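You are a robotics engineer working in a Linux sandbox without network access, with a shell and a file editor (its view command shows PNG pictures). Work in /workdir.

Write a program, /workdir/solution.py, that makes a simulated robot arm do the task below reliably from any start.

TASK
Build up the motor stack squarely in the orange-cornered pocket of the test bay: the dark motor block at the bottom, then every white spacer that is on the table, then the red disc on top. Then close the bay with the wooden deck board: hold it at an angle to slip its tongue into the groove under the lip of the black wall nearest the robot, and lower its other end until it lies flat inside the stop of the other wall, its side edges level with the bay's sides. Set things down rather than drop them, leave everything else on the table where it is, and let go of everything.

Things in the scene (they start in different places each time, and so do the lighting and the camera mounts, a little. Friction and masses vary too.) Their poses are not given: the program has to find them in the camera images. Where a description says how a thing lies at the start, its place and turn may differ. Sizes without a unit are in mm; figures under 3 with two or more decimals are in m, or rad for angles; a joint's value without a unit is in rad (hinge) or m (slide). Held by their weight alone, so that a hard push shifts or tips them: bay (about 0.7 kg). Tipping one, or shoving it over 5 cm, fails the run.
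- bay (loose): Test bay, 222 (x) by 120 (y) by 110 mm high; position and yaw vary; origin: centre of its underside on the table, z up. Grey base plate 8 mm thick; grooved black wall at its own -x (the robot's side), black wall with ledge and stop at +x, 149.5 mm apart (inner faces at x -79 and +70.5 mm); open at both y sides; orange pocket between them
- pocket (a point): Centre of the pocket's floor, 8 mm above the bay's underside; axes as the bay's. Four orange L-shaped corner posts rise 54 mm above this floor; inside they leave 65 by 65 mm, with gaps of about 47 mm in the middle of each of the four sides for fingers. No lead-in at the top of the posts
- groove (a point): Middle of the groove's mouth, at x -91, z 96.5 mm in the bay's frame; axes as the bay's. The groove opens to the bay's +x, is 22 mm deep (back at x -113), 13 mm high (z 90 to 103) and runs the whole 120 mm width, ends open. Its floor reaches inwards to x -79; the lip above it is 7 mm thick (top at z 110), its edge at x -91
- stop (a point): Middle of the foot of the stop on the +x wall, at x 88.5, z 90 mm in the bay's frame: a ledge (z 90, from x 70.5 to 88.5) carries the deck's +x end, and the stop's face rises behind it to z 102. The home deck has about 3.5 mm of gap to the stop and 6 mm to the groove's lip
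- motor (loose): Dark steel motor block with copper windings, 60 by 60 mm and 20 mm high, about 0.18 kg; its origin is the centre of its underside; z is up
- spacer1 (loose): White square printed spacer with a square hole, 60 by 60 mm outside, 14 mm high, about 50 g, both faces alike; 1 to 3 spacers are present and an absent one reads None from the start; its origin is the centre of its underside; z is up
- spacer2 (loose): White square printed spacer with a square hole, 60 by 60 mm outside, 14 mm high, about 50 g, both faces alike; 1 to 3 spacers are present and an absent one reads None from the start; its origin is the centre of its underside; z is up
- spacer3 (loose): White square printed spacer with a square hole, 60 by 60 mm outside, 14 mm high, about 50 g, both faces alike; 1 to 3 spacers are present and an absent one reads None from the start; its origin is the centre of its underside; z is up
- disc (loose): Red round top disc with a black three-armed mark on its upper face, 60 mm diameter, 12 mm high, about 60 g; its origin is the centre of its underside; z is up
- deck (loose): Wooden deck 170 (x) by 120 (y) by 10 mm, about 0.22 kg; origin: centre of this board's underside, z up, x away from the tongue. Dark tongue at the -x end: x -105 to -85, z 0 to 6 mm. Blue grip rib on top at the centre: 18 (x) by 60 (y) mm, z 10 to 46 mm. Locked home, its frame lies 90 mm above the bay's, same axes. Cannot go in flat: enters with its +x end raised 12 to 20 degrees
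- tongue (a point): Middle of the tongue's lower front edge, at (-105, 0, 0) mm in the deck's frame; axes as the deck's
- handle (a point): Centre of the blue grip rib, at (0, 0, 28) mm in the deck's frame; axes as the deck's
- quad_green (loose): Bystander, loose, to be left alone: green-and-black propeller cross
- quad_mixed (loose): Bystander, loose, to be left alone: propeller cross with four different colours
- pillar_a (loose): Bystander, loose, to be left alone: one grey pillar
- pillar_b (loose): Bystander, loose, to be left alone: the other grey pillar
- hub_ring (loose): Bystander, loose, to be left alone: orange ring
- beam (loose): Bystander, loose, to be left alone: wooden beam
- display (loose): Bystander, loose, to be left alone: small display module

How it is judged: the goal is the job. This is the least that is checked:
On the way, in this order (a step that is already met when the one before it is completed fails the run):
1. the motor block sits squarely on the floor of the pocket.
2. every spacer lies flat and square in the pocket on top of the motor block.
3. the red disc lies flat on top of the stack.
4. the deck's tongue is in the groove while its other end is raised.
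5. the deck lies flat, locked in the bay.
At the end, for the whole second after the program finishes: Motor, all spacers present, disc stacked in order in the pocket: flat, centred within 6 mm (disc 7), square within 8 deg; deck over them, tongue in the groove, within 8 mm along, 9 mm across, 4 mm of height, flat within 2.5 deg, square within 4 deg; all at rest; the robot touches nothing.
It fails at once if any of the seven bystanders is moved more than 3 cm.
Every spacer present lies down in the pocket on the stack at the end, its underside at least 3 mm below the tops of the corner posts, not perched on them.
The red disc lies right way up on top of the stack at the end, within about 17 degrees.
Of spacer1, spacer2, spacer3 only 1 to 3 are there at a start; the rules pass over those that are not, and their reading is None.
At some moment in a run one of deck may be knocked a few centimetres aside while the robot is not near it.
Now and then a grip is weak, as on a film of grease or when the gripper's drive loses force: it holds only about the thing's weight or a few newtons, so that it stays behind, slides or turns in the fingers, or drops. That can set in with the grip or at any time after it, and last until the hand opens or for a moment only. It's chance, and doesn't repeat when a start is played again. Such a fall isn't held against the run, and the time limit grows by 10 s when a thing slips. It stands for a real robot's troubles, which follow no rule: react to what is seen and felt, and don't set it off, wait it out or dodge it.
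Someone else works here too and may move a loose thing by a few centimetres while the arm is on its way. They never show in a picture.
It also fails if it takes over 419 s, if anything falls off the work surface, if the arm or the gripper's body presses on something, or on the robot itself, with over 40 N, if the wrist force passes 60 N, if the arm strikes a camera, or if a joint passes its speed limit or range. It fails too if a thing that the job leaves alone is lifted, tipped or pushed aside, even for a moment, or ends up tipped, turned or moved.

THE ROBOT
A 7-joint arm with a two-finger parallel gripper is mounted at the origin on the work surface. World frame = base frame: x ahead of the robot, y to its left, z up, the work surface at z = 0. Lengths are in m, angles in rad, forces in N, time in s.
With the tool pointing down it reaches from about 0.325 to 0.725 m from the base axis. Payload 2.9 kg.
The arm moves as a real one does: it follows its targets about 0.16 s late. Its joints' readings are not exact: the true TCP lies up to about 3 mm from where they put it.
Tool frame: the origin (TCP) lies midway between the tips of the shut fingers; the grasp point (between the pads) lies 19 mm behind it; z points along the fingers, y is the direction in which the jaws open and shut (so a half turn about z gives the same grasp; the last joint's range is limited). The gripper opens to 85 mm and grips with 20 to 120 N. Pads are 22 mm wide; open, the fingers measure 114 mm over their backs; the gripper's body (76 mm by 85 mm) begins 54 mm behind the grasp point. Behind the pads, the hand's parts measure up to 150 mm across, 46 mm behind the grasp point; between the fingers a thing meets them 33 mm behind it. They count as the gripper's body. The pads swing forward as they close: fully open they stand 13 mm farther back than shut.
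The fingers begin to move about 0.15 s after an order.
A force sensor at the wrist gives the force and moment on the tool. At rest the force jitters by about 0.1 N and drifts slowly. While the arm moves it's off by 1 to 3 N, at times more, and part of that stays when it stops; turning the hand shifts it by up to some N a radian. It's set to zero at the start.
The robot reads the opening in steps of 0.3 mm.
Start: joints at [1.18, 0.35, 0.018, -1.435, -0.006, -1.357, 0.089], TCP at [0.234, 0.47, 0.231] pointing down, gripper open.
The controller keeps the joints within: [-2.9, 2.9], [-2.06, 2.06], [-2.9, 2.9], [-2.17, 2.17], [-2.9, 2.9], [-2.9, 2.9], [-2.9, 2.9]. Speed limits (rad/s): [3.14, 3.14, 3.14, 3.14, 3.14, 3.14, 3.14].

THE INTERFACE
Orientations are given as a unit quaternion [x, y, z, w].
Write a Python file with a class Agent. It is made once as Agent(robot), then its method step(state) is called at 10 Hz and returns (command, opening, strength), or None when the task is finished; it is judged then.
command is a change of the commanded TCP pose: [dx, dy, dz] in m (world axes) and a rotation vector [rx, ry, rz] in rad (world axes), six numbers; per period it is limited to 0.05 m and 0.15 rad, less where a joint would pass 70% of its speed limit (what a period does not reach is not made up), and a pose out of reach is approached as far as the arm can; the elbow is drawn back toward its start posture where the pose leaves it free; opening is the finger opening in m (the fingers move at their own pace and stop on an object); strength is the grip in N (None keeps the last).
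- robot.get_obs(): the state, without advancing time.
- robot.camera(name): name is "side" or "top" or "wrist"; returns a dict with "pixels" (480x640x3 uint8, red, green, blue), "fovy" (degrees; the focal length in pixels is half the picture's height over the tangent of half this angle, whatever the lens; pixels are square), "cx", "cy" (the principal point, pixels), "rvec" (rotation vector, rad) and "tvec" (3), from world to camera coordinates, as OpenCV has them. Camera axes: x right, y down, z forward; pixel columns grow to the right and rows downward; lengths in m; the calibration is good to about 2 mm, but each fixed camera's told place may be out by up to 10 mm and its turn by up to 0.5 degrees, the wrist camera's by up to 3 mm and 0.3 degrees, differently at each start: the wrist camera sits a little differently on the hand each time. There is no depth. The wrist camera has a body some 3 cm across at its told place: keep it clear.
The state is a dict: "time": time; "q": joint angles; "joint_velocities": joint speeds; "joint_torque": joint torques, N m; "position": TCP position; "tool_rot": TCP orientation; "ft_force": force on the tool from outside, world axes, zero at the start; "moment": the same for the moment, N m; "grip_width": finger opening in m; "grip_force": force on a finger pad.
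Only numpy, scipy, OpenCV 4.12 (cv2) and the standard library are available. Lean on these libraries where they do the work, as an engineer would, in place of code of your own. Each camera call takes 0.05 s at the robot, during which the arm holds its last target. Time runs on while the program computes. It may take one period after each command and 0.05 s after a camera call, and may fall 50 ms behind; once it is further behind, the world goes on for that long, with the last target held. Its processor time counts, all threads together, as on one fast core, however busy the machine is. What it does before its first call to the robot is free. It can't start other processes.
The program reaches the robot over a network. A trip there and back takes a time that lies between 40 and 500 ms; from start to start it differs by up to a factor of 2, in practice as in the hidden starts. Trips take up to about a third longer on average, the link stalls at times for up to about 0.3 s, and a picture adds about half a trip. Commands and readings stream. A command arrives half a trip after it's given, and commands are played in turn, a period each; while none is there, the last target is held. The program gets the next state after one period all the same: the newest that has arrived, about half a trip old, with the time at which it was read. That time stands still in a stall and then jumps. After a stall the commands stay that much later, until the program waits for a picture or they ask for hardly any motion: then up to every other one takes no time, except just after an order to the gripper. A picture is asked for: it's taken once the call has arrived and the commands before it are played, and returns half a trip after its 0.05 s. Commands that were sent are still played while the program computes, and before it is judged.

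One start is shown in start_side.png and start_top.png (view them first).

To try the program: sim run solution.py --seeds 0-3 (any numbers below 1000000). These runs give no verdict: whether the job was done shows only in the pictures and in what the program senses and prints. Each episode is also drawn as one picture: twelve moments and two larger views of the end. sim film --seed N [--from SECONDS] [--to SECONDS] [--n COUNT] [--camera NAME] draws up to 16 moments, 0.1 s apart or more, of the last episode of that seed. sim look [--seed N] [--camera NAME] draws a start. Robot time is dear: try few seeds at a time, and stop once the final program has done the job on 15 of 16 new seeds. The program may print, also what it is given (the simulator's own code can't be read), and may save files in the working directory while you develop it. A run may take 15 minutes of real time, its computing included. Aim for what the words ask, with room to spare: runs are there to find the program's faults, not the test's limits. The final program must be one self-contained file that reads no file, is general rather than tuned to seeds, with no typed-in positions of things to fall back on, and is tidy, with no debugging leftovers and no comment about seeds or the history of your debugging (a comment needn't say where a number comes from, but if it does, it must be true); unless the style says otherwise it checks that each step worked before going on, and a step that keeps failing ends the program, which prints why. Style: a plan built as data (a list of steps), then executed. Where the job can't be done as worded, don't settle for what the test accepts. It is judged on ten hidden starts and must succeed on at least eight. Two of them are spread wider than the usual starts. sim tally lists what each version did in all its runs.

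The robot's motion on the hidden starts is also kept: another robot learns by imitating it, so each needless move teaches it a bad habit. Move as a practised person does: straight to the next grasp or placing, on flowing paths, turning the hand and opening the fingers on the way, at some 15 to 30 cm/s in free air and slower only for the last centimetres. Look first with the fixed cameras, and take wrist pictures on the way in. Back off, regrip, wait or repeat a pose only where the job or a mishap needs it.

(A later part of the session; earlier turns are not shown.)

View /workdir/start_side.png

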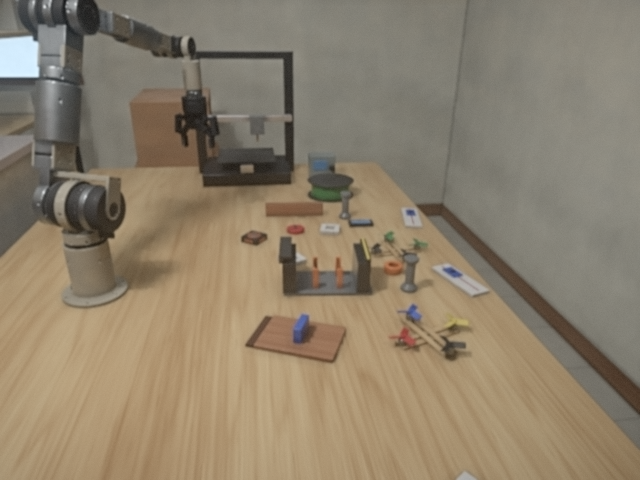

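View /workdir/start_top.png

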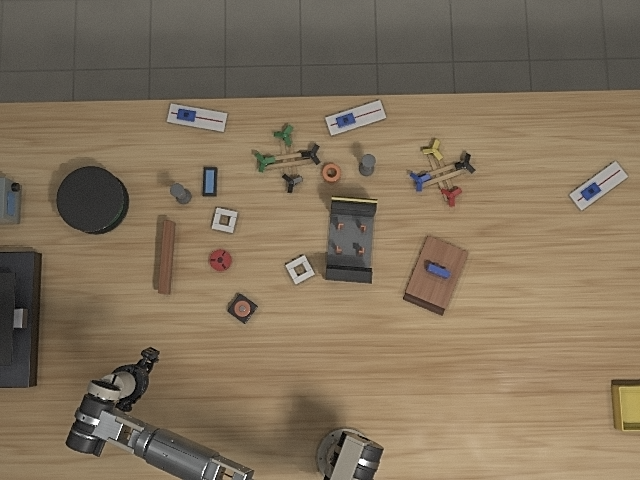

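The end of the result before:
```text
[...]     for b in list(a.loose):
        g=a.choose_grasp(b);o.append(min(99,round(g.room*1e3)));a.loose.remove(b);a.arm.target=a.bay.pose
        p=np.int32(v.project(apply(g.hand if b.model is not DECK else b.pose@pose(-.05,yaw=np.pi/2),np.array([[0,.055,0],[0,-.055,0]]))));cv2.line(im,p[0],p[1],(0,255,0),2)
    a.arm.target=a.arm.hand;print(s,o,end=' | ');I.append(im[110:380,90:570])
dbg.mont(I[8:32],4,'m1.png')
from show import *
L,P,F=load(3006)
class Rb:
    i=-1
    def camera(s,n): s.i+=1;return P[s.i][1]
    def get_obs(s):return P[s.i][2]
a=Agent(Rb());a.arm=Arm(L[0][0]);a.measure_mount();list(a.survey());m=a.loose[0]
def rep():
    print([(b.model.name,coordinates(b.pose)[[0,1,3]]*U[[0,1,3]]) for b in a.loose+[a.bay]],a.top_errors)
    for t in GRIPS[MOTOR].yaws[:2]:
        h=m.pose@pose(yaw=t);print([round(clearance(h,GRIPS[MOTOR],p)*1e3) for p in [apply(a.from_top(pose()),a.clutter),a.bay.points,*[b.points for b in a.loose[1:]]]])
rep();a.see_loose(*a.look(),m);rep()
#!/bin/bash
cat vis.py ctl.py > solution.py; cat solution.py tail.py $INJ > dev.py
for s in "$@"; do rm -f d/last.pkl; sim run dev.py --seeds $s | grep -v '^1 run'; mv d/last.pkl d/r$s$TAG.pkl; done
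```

```bash
cd /workdir && sed -n 338,478p ctl.py; cat tail.py; sim tally | tail -8
```

```text
        return plan

    def run(self):
        try:
            self.measure_mount()
            yield from self.survey()
            yield from self.execute(self.make_plan(self.loose))
            print("Done: the stack is built and the deck is home.")
        except GiveUp as reason:
            print(f"Stopped: {reason}")

    def execute(self, plan):
        """Run the steps. A step may return further steps; a mishap leads back to an earlier one."""
        index, failures = 0, Counter()
        while index < len(plan):
            action, body = plan[index]
            index += 1
            try:
                if body not in self.placed:
                    plan[index:index] = (yield from action(body)) or []
            except Mishap as mishap:
                reason = f"{action.__name__} ({body.model.name}): {mishap}"
                print(f"Mishap at {self.arm.state['time']:.1f} s in {reason}")
                failures[body] += 1
                if failures[body] == MAX_TRIES:
                    raise GiveUp(f"{MAX_TRIES} tries failed, the last in {reason}") from None
                index = plan.index(Step((yield from self.recover(body, mishap)), body))

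    # ---- seeing

    def measure_mount(self):
        """Measure the wrist camera's offset along the jaws from where it sees the pads."""
        view, hand = View(self.robot.camera("wrist")), self.arm.hand
        self.mount = inv(hand) @ view.pose
        pads = Body(pads_model(self.arm.width), hand)
        pads.pose = view.search(pads, [], [hand], lattice(*[span(4 * MM, MM)] * 3))[0]
        offset = inv(hand) @ view.fit(pads, [], [3 * MM] * 3 + [0] * 3).pose
        self.mount_error[1] = np.clip(-offset[1, 3], -3 * MM, 3 * MM)

    def survey(self):
        """Find everything from above, moving the arm out of the picture if it hides something."""
        for last_try in (False, True):
            top = View(self.robot.camera("top"))
            found = {model: finder.find(top, MAX_SPACERS if model is SPACER else 1, lenient=last_try)
                     for model, finder in self.finders.items()}
            missing = [model.name for model in found if not found[model]]
            if not missing:
                break
            if last_try:
                raise GiveUp(f"the top camera shows no {', '.join(missing)}")
            yield from self.arm.move([Waypoint(pose(yaw=0.35) @ self.arm.target)])
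        bodies = [Body(model, frame) for model in found for frame in found[model]]
        self.bay, motor, *spacers, disc, deck = bodies
        self.loose, self.top_poses = bodies[1:], {body: body.pose for body in bodies}
        points = clutter(top, bodies)
        self.clutter = points[np.linalg.norm(points[:, :2] - self.arm.target[:2, 3], axis=1) > 0.19]
        spacers.sort(key=lambda spacer: -self.choose_grasp(spacer).room)
        self.loose = [motor, *spacers, disc, deck]

    def look(self):
        """A wrist picture, and the fingers (posed as the hand) when it was taken."""
        view = View(self.robot.camera("wrist"))
        self.arm.state = self.robot.get_obs()
        hand = view.pose @ inv(self.mount)
        view.pose = hand @ pose(*self.mount_error) @ self.mount
        return view, Body(fingers_model(self.arm.width), hand)

    def see_loose(self, view, fingers, body):
        """Update the poses of a body on the table and of its close neighbours."""
        fit = find_flat(view, body, [self.bay], [fingers, *self.twins(body)])
        if body.model is DECK:         # from above, a shadow can pass for the tongue
            reverse = view.fit(Body(DECK, fit.pose @ pose(yaw=np.pi)), [self.bay, fingers], [0.01, 0.01, 0, 0.2, 0, 0])
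            if reverse.quality > fit.quality + 0.05:
                fit = reverse
        if fit.quality < FAIR_FIT:
            raise NotSeen("it is not where it was")
        seen = at_height(fit.pose, 0)
        self.sighted(body, seen)
        for other in self.loose:
            if other is not body and other.model is not DECK and distance(other.pose, seen) < 0.125:
                rest = [each for each in self.loose if each is not other and distance(each.pose, seen) < 0.2]
                fit = find_flat(view, other, [], [fingers, *rest], height_doubt=0)
                if fit.quality > CLEAR_FIT:
                    self.sighted(other, fit.pose)

    def see_fallen(self, view, fingers, body):
        """Update the pose of a body that was not set down in good order."""
        by_bay = self.by_bay(body)
        scene, hiding = [self.bay, *self.placed], [fingers, *self.twins(body)]
        flat = find_flat(view, Body(body.model, upright(body.pose, 0)), scene, hiding)
        on_table = flat.quality > GOOD_FIT and flat.pose[2, 3] < 6 * MM
        fits = [flat._replace(quality=flat.quality + 0.08 if on_table else 0)]
        if not on_table or KDTree(self.obstacles(body)[:, :2]).query(flat.pose[:2, 3])[0] < body.model.radius:
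            fits.append(find_tumbled(view, body, scene, hiding, LIP_TOP if by_bay else 0.03))
            if by_bay:
                fits.append(view.fit(Body(body.model, self.home(body)), [fingers, *scene], FREE, WIDE_REACHES))
        seen, quality = best_of(fits)
        askew = seen[2, 3] > 6 * MM or tilt_of(seen) > 6 * DEG or self.over_bay(seen, 0.015)
        if quality > FAIR_FIT and upside_down(view, Body(body.model, seen), [fingers]):
            raise (NotSeen if askew else GiveUp)(f"the {body.model.name} seems to have fallen upside down")
        if quality < GOOD_FIT or any(np.linalg.norm((part.pose - seen)[:3, 3]) < 8 * MM for part in self.placed):
            raise NotSeen("it is not where it fell")
        body.pose, body.fallen = seen if askew else upright(seen, 0), askew
        if by_bay:
            with suppress(NotSeen):
                self.see_bay(view, [fingers, body])

    def see_bay(self, view, hiding, trust=0.0):
        """Update the bay's pose. With some trust, its apparent height corrects the camera's."""
        fit = find_flat(view, self.bay, self.placed, hiding, 3 * MM if trust else 0)
        if fit.quality < POOR_FIT:
            raise NotSeen("the bay is not where it was")
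        self.mount_error[2] -= trust * fit.pose[2, 3]
        view.pose = pose(z=-fit.pose[2, 3]) @ view.pose
        self.move_bay(at_height(fit.pose, 0))

    def see_from_above(self, body):
        """Swing the arm out of the way and find the body, or else the bay, with the top camera."""
        wanted = body if self.grasp is None else self.bay
        bearing = np.arctan2(wanted.pose[1, 3], wanted.pose[0, 3])
        aside = bearing + (0.75 if bearing < -0.2 else -0.75)
        x, y, z, yaw = hand_coordinates(self.arm.target)[:4]
        yield from self.arm.move([Waypoint(pose(yaw=aside) @ pose(0.45, 0, max(z, 0.2), yaw - np.arctan2(y, x)))])
        found = self.finders[wanted.model].find(View(self.robot.camera("top")), MAX_SPACERS)
        others = [other for other in self.loose + self.placed if other.model is wanted.model and other is not wanted]
        for frame in found:
            if distance(frame, wanted.pose) < 0.3 and all(distance(frame, other.pose) > 0.05 for other in others):
                if wanted is self.bay:
                    self.move_bay(self.from_top(frame))
                else:
                    body.pose = self.from_top(frame)
                break

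    # ---- geometry of the job

    def from_top(self, frame):
        return pose(*np.median(self.top_errors, axis=0)) @ frame

    def sighted(self, body, frame):
        """Take over a pose seen from the wrist, and learn the top camera's error from it."""
        body.pose = frame

import pickle as _pk
np.set_printoptions(precision=1,suppress=True,linewidth=200)
_U=np.r_[[1e3]*3,[1/DEG]*3]
_A=Agent; _fit=View.fit; _G={}
def _f(self,body,others,freedom,*a):
    r=_fit(self,body,others,freedom,*a); ag=_G['a']
    if self.pose[2,3]<.5:
        ag.fits.append((len(ag.pics)-1,self.pose,body.model.name,body.pose,r.pose,r.quality,[(o.model.name,o.pose) for o in others],ag.arm.width,ag.cur,list(freedom)))
    return r
View.fit=_f
class _R:
    def __init__(s,r,a): s.r,s.a=r,a
    def get_obs(s): return s.r.get_obs()
    def camera(s,n):
        c=s.r.camera(n); s.a.pics.append((n,c,s.r.get_obs())); return c
class Agent(_A):
    def __init__(s,robot):
        s.pics,s.log,s.fits,s.cur=[],[],[],'survey'; _G['a']=s
        super().__init__(_R(robot,s))
    def step(s,st):
        c=None
        try:
            c=super().step(st); s.log.append((st,s.arm.target,s.cur,s.arm.opening))
            if c is not None and '_inject' in globals(): c=_inject(s,st,c)
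            return c
        finally:
            if c is None or len(s.log)%150==0:
                _pk.dump((s.log,s.pics,s.fits),open('d/last.pkl','wb'))

def _w(n):
    def f(s,b,*a):
        s.cur=n+':'+b.model.name
        return (yield from getattr(_A,n)(s,b,*a))
    f.__name__=n; setattr(Agent,n,f)
for _n in 'reach grip carry lower_in slip_in let_go recover'.split(): _w(_n)
version 10, dev.py: 6 runs, on seeds 17,21,29,33,37,43; peak wrist force 25 N, highest fall 0 mm, largest shift of a thing to be left alone 0 mm
version 11, solution.py: 8 runs, on seeds 1000-1007; peak wrist force 32 N, highest fall 0 mm, largest shift of a thing to be left alone 2 mm
version 12, dev.py: 1 runs, on seeds 1003; peak wrist force 14 N, highest fall 0 mm, largest shift of a thing to be left alone 2 mm
version 13, dev.py: 1 runs, on seeds 1003; peak wrist force 13 N, highest fall 0 mm, largest shift of a thing to be left alone 2 mm
version 14, solution.py: 8 runs, on seeds 2000-2007; peak wrist force 38 N, highest fall 0 mm, largest shift of a thing to be left alone 0 mm
version 15, dev.py: 2 runs, on seeds 2000,2003; peak wrist force 27 N, highest fall 0 mm, largest shift of a thing to be left alone 0 mm
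version 16, solution.py as it stands: 8 runs, on seeds 3000-3007; peak wrist force 31 N, highest fall 28 mm, largest shift of a thing to be left alone 0 mm
version 17, dev.py: 1 runs, on seeds 3006; peak wrist force 1 N, highest fall 0 mm, largest shift of a thing to be left alone 0 mm
```

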